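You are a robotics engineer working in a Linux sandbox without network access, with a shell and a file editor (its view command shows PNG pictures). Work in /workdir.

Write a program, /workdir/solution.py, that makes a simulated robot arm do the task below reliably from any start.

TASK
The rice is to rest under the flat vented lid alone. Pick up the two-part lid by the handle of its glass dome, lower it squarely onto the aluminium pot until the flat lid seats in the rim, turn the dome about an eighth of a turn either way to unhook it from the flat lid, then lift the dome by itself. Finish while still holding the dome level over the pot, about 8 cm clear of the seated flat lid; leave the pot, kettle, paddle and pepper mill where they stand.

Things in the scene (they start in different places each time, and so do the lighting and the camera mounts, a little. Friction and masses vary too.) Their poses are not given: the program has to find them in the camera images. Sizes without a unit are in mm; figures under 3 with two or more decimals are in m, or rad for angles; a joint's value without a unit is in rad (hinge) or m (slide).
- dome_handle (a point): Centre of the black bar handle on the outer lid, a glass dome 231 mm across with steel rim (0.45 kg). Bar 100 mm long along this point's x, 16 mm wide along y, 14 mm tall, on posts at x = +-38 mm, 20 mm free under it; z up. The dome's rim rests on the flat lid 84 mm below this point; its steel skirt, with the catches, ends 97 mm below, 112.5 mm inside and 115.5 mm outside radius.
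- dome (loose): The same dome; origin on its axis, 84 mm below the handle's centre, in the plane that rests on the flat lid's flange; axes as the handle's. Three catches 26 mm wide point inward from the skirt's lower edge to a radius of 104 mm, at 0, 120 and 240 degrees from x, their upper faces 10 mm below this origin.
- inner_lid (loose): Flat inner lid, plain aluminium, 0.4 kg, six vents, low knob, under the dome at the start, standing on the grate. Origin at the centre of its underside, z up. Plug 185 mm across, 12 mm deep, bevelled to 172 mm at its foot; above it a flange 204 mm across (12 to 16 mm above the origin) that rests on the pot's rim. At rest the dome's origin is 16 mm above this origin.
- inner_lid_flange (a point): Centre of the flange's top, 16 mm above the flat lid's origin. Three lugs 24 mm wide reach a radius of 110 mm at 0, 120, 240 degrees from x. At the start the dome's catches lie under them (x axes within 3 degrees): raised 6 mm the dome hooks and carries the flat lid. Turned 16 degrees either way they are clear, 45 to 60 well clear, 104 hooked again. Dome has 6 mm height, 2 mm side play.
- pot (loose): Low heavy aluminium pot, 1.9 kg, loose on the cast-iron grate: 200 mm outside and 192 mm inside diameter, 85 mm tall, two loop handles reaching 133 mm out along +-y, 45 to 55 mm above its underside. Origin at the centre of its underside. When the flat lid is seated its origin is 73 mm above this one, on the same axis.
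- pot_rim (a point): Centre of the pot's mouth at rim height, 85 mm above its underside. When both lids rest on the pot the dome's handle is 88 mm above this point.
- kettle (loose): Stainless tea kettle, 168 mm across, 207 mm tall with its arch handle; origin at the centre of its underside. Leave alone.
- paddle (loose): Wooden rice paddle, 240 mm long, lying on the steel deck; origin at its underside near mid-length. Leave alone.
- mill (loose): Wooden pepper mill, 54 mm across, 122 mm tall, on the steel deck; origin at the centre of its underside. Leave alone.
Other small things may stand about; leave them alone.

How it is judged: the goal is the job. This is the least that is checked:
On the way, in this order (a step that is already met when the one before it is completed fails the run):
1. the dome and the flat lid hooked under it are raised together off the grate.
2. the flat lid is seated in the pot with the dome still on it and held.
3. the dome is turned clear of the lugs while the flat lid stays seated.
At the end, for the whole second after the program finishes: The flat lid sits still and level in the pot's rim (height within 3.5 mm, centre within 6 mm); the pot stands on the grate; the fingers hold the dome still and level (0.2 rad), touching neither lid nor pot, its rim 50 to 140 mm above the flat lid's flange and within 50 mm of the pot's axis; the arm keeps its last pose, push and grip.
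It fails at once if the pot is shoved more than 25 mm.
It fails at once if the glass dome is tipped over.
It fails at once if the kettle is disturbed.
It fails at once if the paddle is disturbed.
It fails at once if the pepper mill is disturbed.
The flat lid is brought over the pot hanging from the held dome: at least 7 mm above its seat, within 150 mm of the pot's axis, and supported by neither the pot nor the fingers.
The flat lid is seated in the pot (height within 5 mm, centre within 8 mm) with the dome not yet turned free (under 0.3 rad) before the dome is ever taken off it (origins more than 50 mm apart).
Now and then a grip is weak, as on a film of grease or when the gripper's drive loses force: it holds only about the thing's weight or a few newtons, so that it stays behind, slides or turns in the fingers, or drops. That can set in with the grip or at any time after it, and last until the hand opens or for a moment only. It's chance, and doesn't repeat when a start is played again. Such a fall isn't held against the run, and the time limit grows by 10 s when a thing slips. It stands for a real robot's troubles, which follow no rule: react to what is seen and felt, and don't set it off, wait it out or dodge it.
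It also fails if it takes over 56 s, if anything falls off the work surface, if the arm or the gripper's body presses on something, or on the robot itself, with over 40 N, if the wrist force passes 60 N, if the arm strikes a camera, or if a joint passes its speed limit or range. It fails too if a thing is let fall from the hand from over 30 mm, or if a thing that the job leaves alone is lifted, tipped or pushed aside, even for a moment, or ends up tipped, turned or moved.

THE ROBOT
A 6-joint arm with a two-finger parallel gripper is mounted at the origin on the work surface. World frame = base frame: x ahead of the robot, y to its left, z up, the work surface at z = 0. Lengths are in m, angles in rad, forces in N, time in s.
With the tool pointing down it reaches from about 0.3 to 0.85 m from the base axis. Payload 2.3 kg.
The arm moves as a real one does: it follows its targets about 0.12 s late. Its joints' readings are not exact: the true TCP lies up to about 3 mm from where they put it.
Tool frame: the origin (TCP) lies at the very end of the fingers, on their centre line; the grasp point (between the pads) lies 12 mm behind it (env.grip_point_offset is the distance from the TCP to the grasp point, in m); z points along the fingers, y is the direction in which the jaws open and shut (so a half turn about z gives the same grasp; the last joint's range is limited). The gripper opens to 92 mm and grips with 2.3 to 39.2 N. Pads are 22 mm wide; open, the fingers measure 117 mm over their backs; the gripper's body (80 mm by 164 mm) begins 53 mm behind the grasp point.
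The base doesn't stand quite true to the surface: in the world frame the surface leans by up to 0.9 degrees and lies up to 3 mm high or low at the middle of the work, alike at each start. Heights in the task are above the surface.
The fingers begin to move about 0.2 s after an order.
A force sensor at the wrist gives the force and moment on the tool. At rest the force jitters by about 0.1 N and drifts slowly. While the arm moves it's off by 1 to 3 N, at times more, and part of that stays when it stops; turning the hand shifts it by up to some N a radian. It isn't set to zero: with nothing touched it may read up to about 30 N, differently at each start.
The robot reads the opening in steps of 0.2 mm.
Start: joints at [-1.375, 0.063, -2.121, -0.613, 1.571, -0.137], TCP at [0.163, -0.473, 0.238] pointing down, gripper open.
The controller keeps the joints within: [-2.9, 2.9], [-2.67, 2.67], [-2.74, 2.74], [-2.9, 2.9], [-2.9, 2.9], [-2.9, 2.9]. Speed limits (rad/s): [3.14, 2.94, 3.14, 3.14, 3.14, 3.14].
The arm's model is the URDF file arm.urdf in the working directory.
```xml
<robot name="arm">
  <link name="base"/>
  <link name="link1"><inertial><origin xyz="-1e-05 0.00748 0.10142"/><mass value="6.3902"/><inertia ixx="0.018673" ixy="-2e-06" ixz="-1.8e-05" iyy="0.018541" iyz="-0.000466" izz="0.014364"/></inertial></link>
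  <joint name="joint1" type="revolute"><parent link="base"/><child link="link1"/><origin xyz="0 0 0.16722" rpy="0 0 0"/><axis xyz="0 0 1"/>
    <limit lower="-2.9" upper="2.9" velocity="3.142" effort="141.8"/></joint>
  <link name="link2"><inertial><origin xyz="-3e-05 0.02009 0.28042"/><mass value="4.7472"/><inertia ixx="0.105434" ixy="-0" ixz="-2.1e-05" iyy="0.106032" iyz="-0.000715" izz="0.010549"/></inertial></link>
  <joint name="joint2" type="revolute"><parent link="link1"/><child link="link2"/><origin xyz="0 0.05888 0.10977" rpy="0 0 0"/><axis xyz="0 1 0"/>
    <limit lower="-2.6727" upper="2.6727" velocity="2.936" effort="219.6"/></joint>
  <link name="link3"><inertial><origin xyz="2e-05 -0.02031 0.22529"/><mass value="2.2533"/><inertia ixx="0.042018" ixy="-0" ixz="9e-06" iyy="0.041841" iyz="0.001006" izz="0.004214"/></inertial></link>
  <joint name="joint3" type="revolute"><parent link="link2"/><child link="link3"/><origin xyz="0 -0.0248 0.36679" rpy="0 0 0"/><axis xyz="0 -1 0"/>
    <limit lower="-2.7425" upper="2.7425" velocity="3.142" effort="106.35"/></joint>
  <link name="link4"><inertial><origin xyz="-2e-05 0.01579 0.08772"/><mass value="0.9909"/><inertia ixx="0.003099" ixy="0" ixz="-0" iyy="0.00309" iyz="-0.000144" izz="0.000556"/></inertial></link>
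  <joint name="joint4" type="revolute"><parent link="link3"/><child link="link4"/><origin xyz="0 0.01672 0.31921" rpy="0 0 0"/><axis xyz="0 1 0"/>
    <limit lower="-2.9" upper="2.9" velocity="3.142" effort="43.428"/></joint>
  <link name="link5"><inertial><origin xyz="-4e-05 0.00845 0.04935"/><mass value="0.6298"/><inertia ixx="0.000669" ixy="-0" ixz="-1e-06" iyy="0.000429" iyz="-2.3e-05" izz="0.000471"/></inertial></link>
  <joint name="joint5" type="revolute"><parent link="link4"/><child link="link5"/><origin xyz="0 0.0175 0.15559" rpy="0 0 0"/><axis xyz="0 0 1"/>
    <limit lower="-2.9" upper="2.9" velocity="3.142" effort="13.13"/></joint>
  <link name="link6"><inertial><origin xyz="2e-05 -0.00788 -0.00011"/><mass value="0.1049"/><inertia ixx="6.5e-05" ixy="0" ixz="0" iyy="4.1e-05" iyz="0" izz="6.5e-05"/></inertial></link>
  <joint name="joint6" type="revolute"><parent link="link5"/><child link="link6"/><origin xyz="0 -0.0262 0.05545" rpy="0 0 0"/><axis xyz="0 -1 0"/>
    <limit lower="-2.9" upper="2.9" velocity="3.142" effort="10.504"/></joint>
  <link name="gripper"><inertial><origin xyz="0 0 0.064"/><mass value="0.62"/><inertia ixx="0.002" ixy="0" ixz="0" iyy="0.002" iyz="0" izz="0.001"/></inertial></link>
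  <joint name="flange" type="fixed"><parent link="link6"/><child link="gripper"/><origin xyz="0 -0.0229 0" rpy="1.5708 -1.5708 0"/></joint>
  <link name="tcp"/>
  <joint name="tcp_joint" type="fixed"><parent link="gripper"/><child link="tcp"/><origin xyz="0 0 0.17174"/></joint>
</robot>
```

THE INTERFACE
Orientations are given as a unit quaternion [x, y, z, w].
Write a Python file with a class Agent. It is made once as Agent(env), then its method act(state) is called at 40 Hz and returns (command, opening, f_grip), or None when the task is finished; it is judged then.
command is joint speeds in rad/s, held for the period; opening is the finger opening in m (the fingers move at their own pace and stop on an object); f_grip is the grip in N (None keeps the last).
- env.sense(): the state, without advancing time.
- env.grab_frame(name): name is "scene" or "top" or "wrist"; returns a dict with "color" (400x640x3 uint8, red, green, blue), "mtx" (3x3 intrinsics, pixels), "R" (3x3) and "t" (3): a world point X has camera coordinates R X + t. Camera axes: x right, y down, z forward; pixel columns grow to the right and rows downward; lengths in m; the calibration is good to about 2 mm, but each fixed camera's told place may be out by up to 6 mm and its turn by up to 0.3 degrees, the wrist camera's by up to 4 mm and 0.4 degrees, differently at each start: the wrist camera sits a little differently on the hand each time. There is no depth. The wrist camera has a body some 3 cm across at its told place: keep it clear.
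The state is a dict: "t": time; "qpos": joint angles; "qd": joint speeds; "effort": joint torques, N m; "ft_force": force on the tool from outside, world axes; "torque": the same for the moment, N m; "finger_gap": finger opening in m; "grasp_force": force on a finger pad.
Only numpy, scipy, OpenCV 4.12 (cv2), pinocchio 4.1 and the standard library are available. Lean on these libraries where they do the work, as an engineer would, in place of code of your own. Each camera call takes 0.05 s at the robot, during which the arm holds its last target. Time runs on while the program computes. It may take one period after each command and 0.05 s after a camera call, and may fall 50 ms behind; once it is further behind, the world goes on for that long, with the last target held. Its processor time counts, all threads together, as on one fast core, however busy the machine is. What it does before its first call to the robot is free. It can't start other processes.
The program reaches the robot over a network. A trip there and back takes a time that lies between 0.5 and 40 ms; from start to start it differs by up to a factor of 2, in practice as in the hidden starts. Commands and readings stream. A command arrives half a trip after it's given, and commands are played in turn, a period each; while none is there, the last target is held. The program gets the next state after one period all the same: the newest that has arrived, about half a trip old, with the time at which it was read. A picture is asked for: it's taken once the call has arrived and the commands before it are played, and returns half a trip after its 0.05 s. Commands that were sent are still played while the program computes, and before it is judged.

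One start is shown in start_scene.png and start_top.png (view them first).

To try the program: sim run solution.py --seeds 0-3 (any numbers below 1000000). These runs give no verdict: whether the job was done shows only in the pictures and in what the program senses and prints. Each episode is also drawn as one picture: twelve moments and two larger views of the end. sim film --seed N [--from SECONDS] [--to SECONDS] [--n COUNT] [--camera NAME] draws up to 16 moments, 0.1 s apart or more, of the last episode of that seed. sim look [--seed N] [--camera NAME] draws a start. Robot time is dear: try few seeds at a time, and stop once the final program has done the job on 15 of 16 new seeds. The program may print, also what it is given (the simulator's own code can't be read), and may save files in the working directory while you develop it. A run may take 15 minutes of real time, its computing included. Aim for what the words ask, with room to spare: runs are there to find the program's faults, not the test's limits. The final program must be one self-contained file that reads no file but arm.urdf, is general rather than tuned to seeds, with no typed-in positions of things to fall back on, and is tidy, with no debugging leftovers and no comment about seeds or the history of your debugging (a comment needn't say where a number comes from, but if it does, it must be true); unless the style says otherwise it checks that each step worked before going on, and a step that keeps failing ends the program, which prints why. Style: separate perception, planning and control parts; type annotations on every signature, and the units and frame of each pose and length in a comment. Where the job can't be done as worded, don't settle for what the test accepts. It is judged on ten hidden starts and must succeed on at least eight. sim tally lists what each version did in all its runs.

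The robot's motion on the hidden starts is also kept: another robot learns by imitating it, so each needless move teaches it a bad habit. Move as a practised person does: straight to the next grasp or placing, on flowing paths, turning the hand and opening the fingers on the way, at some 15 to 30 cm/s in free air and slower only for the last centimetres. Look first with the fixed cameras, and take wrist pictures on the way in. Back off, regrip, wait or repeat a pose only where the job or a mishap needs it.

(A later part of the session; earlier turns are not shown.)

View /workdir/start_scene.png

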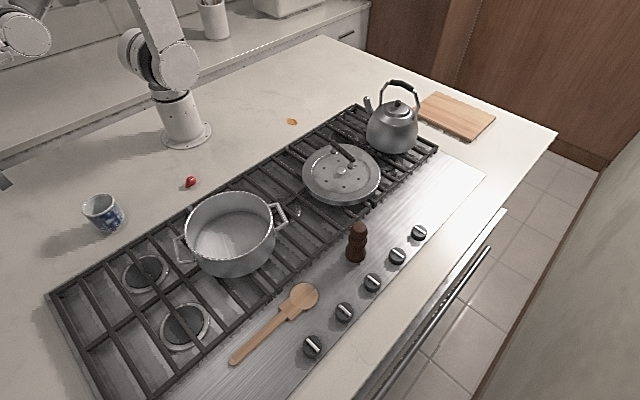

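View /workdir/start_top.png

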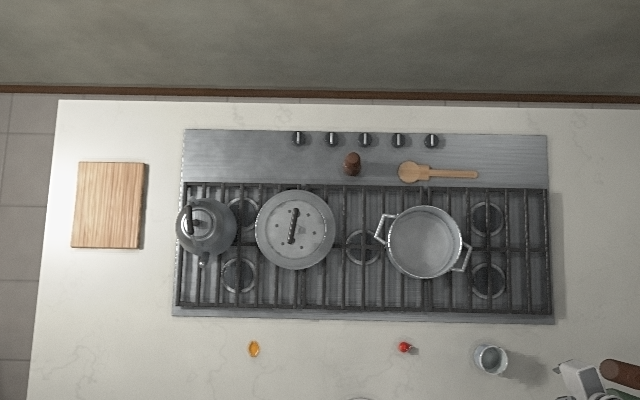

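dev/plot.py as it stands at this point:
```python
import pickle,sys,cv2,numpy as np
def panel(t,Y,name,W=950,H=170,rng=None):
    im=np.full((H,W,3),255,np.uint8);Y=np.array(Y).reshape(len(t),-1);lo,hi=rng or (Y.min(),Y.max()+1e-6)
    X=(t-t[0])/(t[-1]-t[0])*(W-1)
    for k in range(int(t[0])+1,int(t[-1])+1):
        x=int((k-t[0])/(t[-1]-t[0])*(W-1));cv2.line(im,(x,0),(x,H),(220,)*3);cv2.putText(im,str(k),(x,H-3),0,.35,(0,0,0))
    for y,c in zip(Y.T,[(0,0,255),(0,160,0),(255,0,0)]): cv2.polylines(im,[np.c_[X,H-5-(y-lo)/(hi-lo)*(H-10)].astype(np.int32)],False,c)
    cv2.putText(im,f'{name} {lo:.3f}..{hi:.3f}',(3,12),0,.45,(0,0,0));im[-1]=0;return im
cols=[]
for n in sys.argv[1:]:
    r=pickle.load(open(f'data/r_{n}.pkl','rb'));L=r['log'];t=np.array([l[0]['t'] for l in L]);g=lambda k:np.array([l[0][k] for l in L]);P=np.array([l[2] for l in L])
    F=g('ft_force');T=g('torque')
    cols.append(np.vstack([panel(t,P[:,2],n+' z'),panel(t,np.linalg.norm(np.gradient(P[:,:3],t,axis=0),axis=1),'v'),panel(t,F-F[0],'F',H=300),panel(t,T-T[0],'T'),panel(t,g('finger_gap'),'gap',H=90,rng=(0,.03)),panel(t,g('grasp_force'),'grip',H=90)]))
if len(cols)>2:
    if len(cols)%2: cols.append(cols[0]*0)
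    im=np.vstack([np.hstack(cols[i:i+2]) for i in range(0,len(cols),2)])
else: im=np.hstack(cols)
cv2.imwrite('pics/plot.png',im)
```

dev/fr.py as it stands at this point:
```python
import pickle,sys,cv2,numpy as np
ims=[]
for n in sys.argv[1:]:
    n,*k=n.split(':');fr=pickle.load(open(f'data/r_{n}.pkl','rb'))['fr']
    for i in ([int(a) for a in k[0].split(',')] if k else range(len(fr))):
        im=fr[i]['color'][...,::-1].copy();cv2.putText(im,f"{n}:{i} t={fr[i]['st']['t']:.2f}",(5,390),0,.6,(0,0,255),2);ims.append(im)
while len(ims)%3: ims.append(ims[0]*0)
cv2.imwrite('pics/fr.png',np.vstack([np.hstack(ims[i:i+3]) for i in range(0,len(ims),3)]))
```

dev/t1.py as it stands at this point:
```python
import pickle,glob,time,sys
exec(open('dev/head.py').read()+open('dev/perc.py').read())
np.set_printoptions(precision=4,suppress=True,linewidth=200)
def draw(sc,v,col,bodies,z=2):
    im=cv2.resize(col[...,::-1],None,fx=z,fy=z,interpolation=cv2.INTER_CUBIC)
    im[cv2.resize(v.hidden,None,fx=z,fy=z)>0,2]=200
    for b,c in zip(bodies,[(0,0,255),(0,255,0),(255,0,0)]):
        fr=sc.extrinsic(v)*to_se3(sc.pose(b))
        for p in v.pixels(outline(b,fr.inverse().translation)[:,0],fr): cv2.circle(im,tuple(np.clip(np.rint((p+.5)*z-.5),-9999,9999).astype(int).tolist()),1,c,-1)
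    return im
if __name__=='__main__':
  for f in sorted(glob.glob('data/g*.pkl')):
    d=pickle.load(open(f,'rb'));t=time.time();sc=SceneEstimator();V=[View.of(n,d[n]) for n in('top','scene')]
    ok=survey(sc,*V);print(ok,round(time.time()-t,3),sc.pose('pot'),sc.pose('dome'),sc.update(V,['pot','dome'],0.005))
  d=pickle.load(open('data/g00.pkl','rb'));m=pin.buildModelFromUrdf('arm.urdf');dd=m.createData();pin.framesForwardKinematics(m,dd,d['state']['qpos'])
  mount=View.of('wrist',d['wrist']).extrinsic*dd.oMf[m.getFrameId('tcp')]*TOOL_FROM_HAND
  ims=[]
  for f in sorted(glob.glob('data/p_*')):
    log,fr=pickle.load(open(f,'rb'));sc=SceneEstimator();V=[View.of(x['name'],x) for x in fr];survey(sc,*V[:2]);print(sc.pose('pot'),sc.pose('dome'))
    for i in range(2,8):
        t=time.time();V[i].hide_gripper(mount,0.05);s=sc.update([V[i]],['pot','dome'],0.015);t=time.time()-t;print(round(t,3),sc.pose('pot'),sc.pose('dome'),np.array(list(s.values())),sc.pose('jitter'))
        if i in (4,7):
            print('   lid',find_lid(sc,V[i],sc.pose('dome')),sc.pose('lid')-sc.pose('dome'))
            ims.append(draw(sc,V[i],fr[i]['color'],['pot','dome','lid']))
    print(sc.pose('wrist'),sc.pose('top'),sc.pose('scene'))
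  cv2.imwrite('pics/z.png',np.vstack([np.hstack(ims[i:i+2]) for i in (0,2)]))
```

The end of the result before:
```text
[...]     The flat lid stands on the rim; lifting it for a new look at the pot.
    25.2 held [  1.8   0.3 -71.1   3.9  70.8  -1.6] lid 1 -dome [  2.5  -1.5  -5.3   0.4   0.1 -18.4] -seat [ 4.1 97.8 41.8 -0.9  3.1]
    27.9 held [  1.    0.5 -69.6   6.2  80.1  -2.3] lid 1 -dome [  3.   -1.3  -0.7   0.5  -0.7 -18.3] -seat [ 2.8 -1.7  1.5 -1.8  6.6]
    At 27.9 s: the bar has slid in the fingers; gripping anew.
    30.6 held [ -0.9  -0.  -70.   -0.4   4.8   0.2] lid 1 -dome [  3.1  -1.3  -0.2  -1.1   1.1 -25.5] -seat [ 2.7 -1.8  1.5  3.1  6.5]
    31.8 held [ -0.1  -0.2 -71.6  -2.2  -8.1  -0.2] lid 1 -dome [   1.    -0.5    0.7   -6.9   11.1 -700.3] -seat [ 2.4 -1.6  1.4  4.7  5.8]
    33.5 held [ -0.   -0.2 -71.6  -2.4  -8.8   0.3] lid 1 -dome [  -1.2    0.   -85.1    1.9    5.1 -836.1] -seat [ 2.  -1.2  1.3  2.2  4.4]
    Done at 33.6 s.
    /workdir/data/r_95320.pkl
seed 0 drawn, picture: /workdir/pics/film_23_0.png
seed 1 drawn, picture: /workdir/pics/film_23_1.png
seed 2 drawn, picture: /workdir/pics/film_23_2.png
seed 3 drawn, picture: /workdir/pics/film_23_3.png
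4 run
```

```bash
cd /workdir; python dev/plot.py 81598 96621 16564 95320; python dev/fr.py 95320:3,4,5,6,7,8,9,10,11,12,13,14
```

View /workdir/pics/plot.png

View /workdir/pics/fr.png

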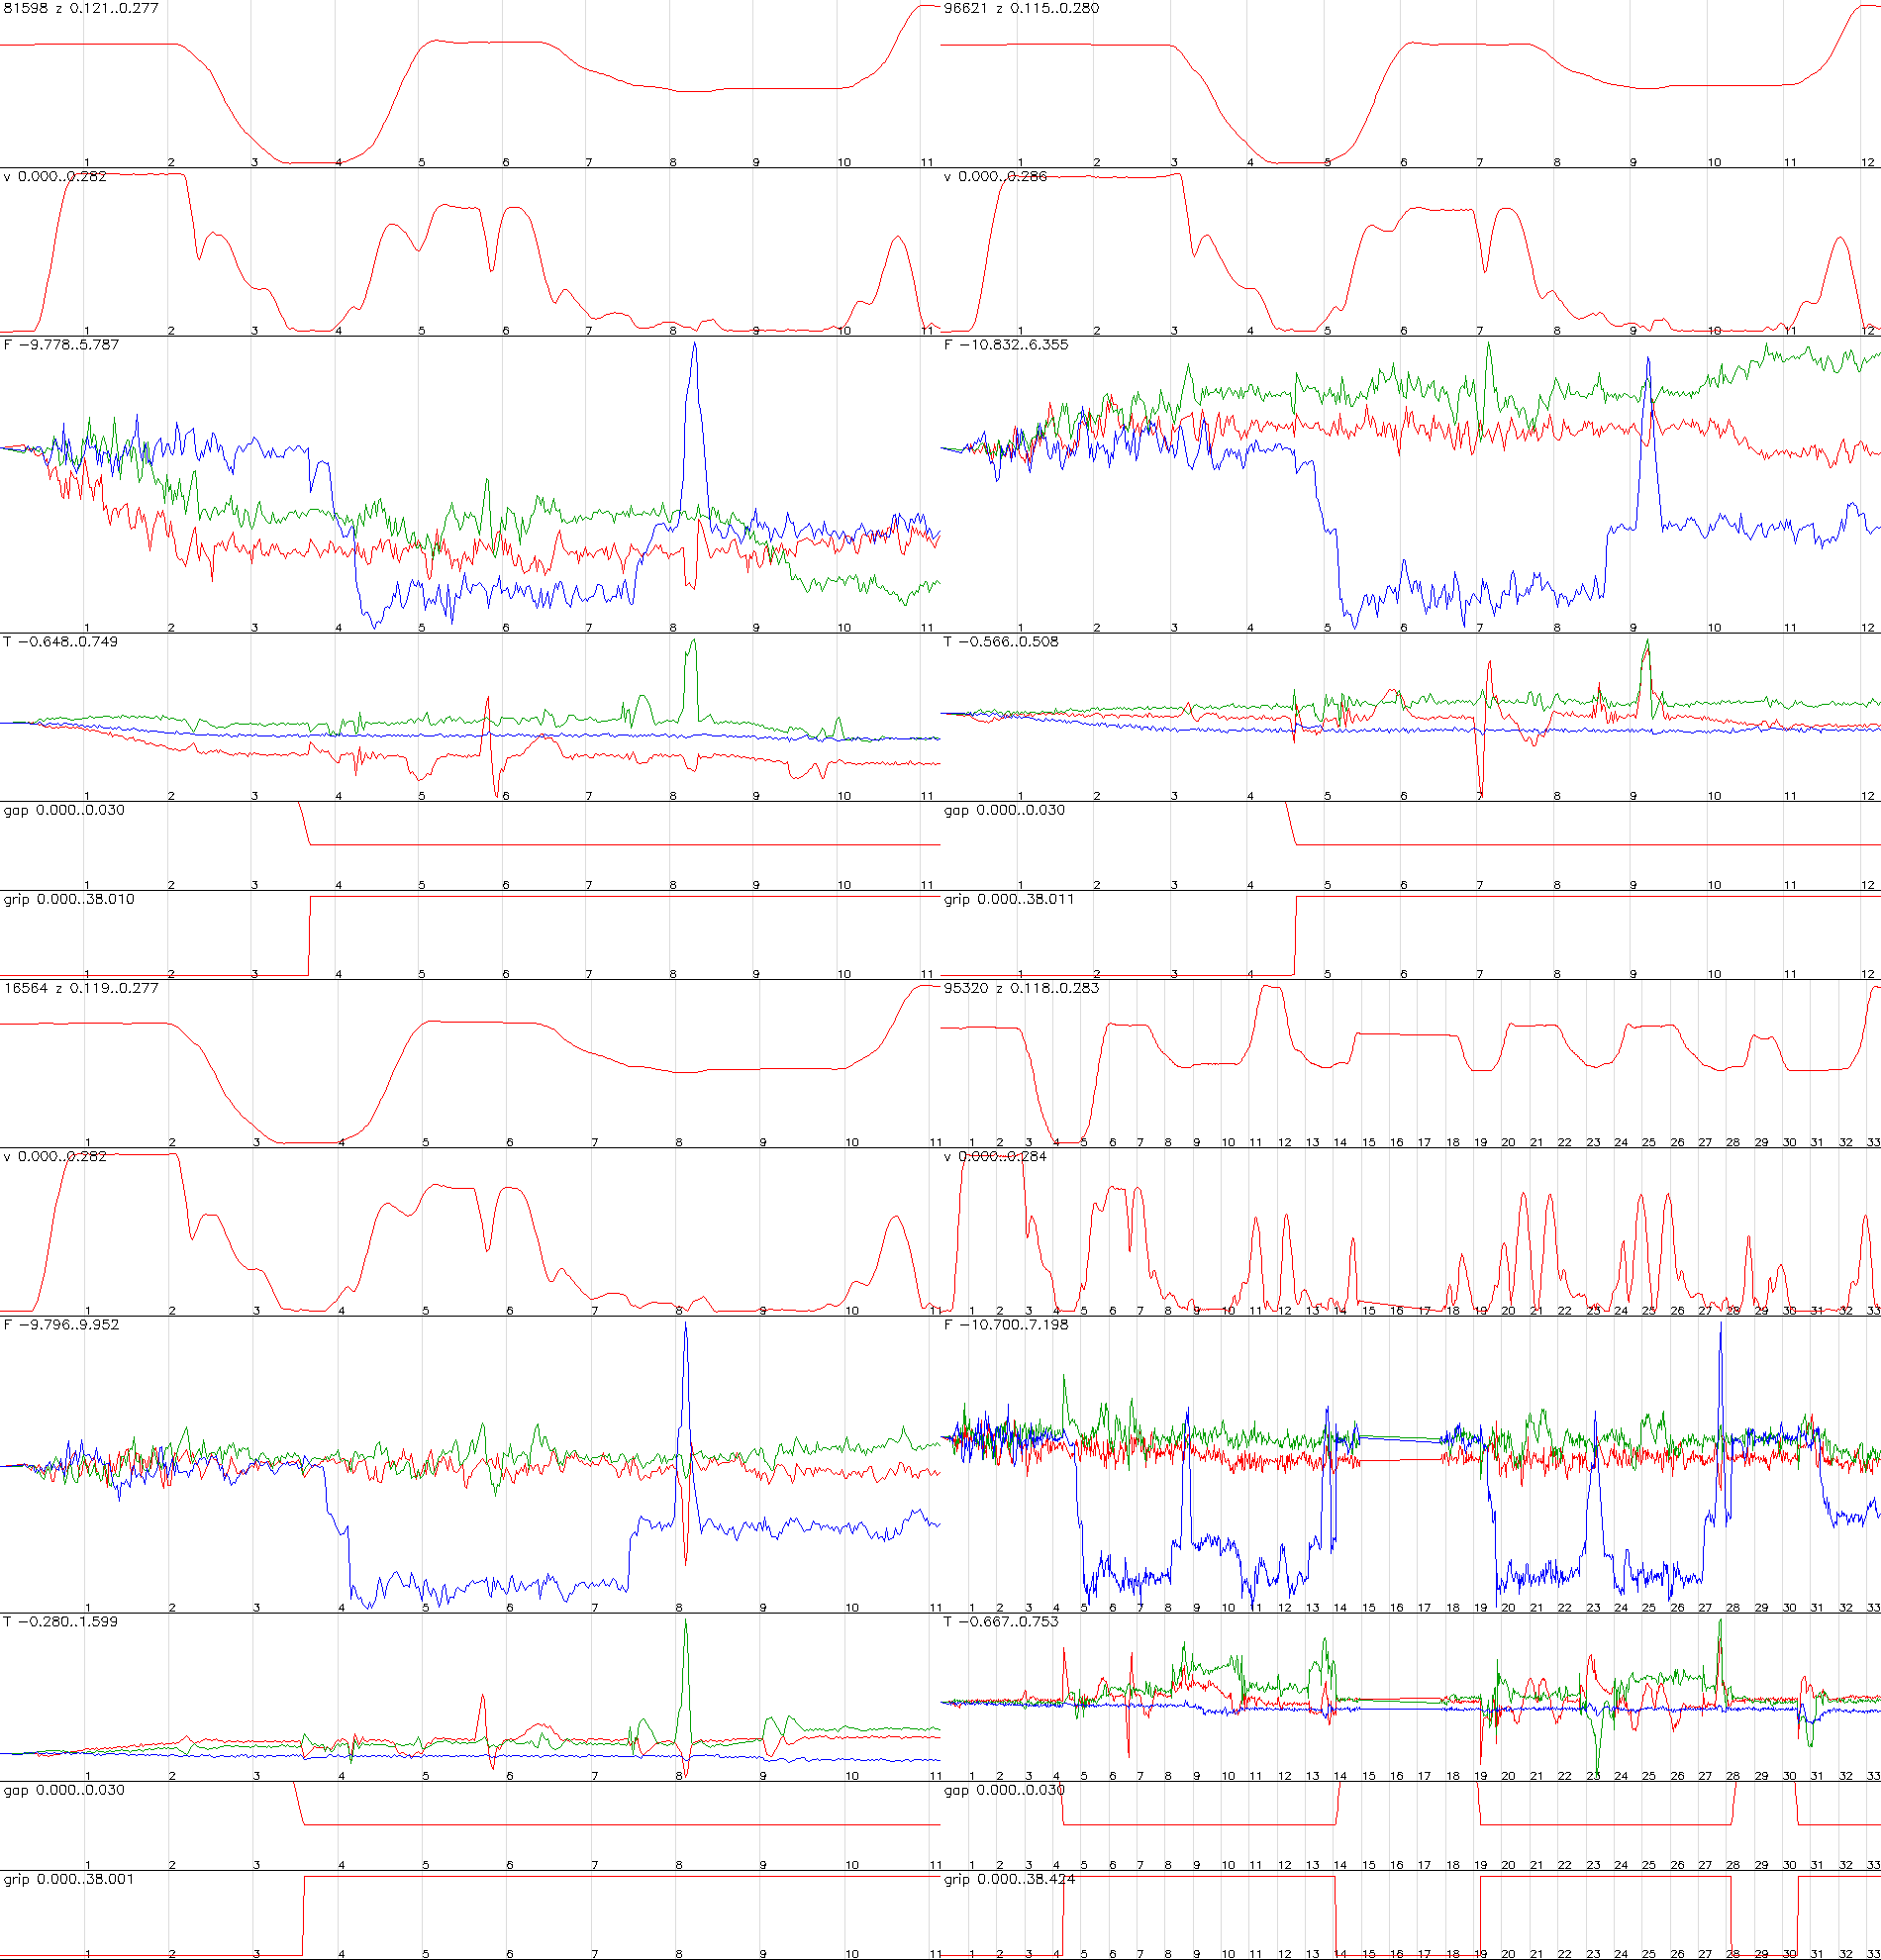

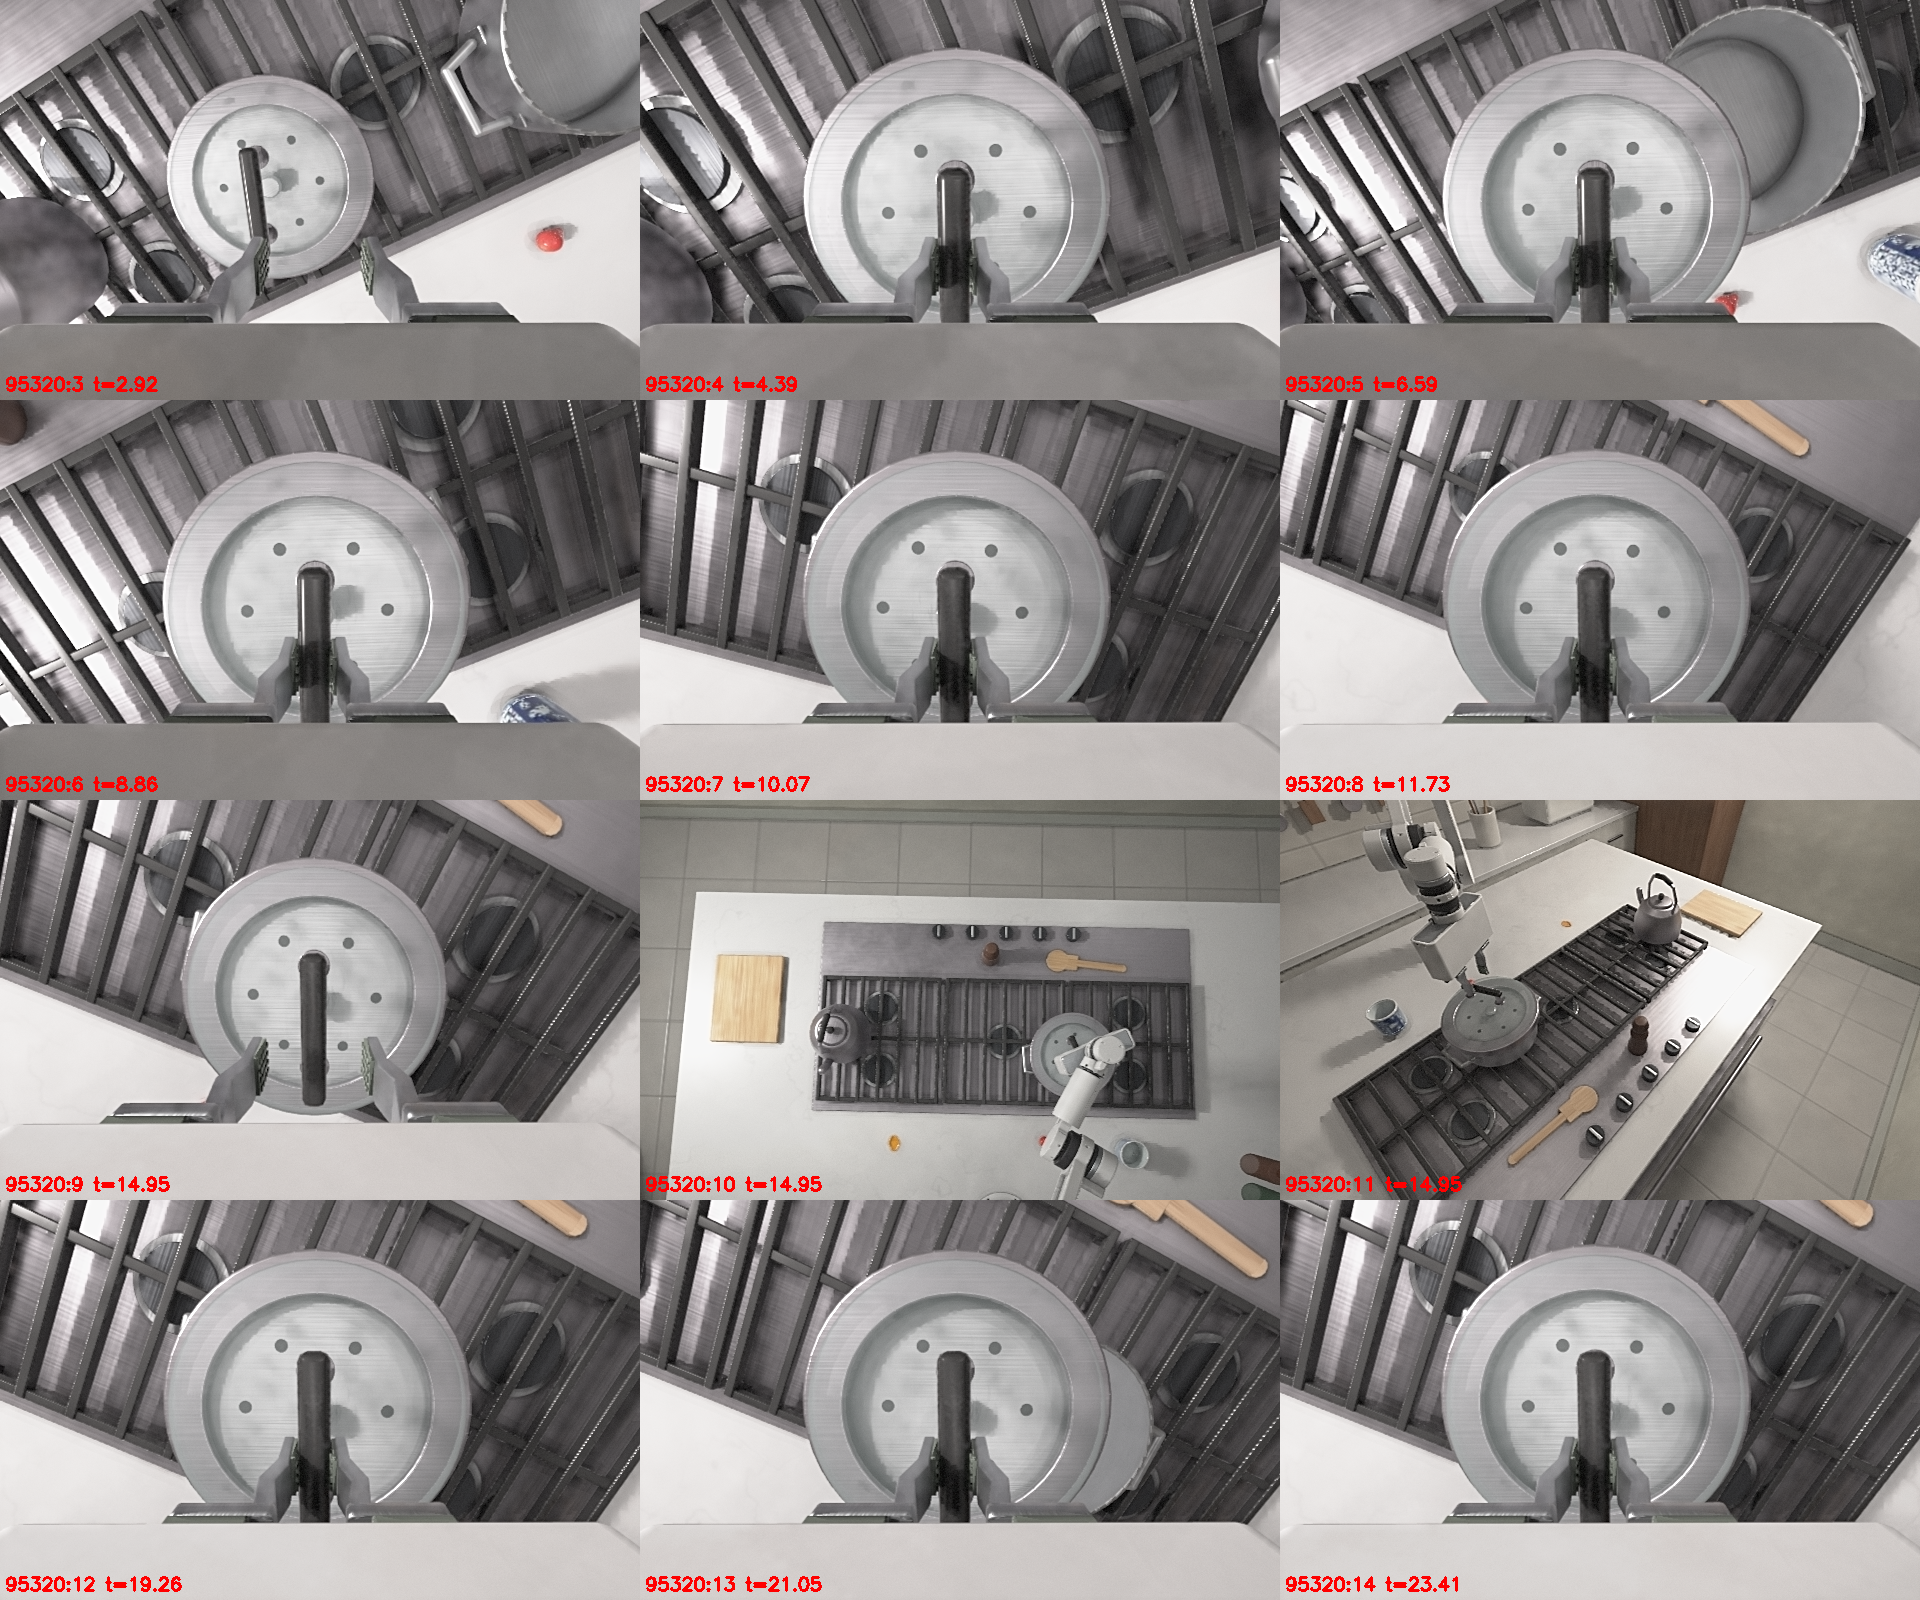

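```bash
cd /workdir; cat > dev/t2.py <<'E'
import pickle,glob,time,sys
exec(open('dev/head.py').read()+open('dev/perc.py').read())
np.set_printoptions(precision=1,suppress=True,linewidth=200)
be=bar_edge
for f in sorted(glob.glob('data/r_*')):
    r=pickle.load(open(f,'rb'));mount=pin.SE3(r['mount']);t=np.array([l[0]['t'] for l in r['log']]);print(f,t[0],[(round(float(a),1),round(float(b),3)) for a,b in zip(t,np.diff(t)) if b>.04])
    for i,x in enumerate(r['fr']):
        if x['name']!='wrist' or not .014<x['st']['finger_gap']<.018: continue
        v=View.of('wrist',x);v.hide_gripper(mount,.016);hand=v.extrinsic.inverse()*mount;o=[]
        for ends in(1,0):
            bar_edge=be if ends else (lambda e:be(e)[np.arange(30)%15<12])
            sc=SceneEstimator();sc.mean=x['mean'].copy();sc.cov=x['cov'].copy();sc.put_dome_in_hand(hand,pin.SE3(np.eye(3),-UP*.07));sc.loosen('dome',[.005,.005,0,.05,.05,0])
            s=sc.update([v],['dome'],.008);o+=[to_pose(hand.inverse()*to_se3(sc.pose('dome')))*1e3,round(s['dome'],2)]
        ok=find_lid(sc,v,along_axis(sc.pose('dome'),-.003));print(i,*o,to_pose(hand.inverse()*to_se3(sc.pose('lid')))[3:5]*1e3 if ok else '')
E
OMP_NUM_THREADS=1 python dev/t2.py
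```

```text
data/r_16564.pkl 0.0 [(0.0, 0.267), (2.1, 0.092), (3.6, 0.092), (5.6, 0.092), (8.2, 0.092), (9.4, 0.092)]
4 [ -1.8   0.1 -70.7  -0.1   6.6   0.1] 0.88 [ -1.    0.1 -71.   -0.3  33.3   0.4] 0.88 [-2.7 28.5]
5 [ -1.3   0.2 -70.9   2.4   0.6   0.1] 0.88 [ -1.2   0.2 -71.    2.4   7.2   0.1] 0.85 [1.8 7.2]
6 [ -1.4  -0.1 -70.7  -1.2   5.9   0.4] 0.9 [ -1.2  -0.1 -70.8  -1.6  19.9   0.3] 0.8 [-4.2 20.2]
7 [ -1.1   0.2 -70.6   1.6   1.5   0.5] 0.9 [ -0.8   0.2 -70.7   2.7  12.7   0.1] 0.8 [ 2.8 11.5]
8 [ -1.    0.2 -70.5   1.2  -0.3   0.3] 0.9 [ -0.9   0.2 -70.5   1.5   6.    0.3] 0.87 
data/r_81598.pkl 0.0 [(0.0, 0.292), (2.2, 0.092), (3.7, 0.092), (5.7, 0.092), (8.4, 0.092), (9.6, 0.092)]
4 [ -1.5  -1.  -69.7   1.7   5.7  -0.6] 0.84 [ -0.7  -0.9 -70.1   3.8  29.5  -0.2] 0.84 [ 0.2 25.3]
5 [ -1.3  -0.2 -70.5   5.5   3.6   0.1] 0.83 [ -1.3  -0.3 -70.4   5.3   4.5   0.1] 0.85 [2.6 5. ]
6 [ -1.8  -0.4 -69.8   2.1  13.9  -0.2] 0.97 [ -2.5  -0.6 -69.1   1.2 -14.4  -0.2] 0.87 [ 0.9 -7.3]
7 [ -1.2  -0.  -69.5  -0.7   6.5  -0.6] 0.86 [ -1.1  -0.  -69.5  -1.6   8.9  -0.5] 0.85 [3.4 9.9]
8 [ -0.3  -0.3 -70.9  -0.9  -8.   -0.2] 0.69 [ -0.1  -0.3 -70.7  -1.3  13.   -0.3] 0.7 
data/r_95320.pkl 0.0 [(0.0, 0.275), (2.9, 0.092), (4.4, 0.225), (6.6, 0.092), (8.9, 0.092), (10.1, 0.083), (11.7, 0.092), (14.9, 2.858), (19.3, 0.092), (21.1, 0.083), (23.4, 0.233), (25.2, 0.092), (27.9, 0.092), (29.1, 0.092), (30.6, 0.092), (31.8, 0.092)]
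4 [ -0.6  -0.4 -70.5  -3.3   8.4   0.1] 0.95 [ -0.1  -0.4 -70.6  -3.5  29.2  -0.1] 0.86 [-4.  24.4]
5 [ -0.3   0.2 -71.1   3.5   4.9   0.7] 0.95 [ -0.4   0.2 -71.    3.7   2.    0.6] 0.93 [-0.5  4.4]
6 [ -1.    0.2 -70.8   3.7  49.2   0.8] 0.87 [ -1.7   0.4 -70.7   5.7  16.9   0.5] 0.91 [ 3.8 24.1]
7 [ -1.9  -0.1 -69.4  -1.6  -6.4  -0.5] 0.81 [ -1.9  -0.1 -69.4  -1.6  -6.4  -0.5] 0.85 [0.6 1.9]
8 [ -0.8   0.3 -69.7   1.5  14.7  -0.1] 0.81 [ -0.8   0.3 -69.8   1.3  15.4  -0.2] 0.78 [ 0.7 13.3]
12 [ -0.4  -0.2 -70.6  -1.5  38.7  -0.4] 0.8 [ -0.6  -0.2 -70.6  -1.7  32.4  -0.2] 0.82 [-4.7 40.4]
13 [ -0.7  -0.  -71.   -0.1  27.7  -0.3] 0.85 [ -0.7  -0.  -71.   -0.1  27.7  -0.3] 0.89 [-2.9 35.9]
14 [  1.4   0.4 -70.5   6.4  10.6  -0.3] 0.87 [  1.7   0.5 -70.2   5.7  22.5   0.1] 0.84 [ 6.7 23.6]
15 [  0.5   0.4 -71.1   5.7  24.2  -0.5] 0.82 [  0.5   0.5 -71.    4.4  30.   -0. ] 0.89 [ 4.7 36.2]
16 [  0.1   0.9 -70.8  11.4  31.2   0.1] 0.87 [ -0.1   0.9 -70.6  11.1  25.3   0. ] 0.86 [ 9.1 33.8]
18 [ -1.   -0.1 -69.7  -1.5   5.9  -0. ] 0.83 [ -0.5  -0.1 -69.7  -1.3  24.5  -0.2] 0.8 [-1.  21.9]
19 [ -0.1  -0.5 -71.6  -4.1  -8.7  -0.3] 0.78 [  1.1  -0.6 -71.7  -5.7  48.8  -0.7] 0.88 [-6.9 40.3]
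20 [ -0.   -0.5 -71.4  -4.4  -8.7   0.2] 0.81 [  1.2  -0.6 -71.6  -5.3  52.7  -0.6] 0.91 
data/r_96621.pkl 0.0 [(0.0, 0.275), (3.1, 0.092), (4.6, 0.092), (7.0, 0.092), (9.3, 0.092), (10.6, 0.092)]
4 [ -0.8   2.1 -70.4  -0.9   2.5  -0.2] 0.95 [ -0.3   2.1 -70.4  -0.6  21.9  -0.3] 0.93 [-2.5 19.2]
5 [ -0.8   0.6 -70.7   2.6   2.7  -0.3] 0.88 [ -0.1   0.7 -70.7   2.7  29.6  -0.4] 0.84 [-0.5 27. ]
6 [ -1.1   0.8 -70.4   7.3   7.   -0.4] 0.84 [ -0.4   0.8 -70.5   7.2  28.9  -0.6] 0.86 [ 3.9 24.7]
7 [ -0.6  -0.8 -70.9 -11.3   0.1   0.4] 0.86 [ -0.3  -0.8 -71.  -10.9  16.1   0. ] 0.86 [-4.6 16.9]
8 [ -0.6  -0.7 -70.7  -9.7   0.2   0.2] 0.93 [ -0.3  -0.7 -70.8  -9.5  16.9   0.3] 0.93
```

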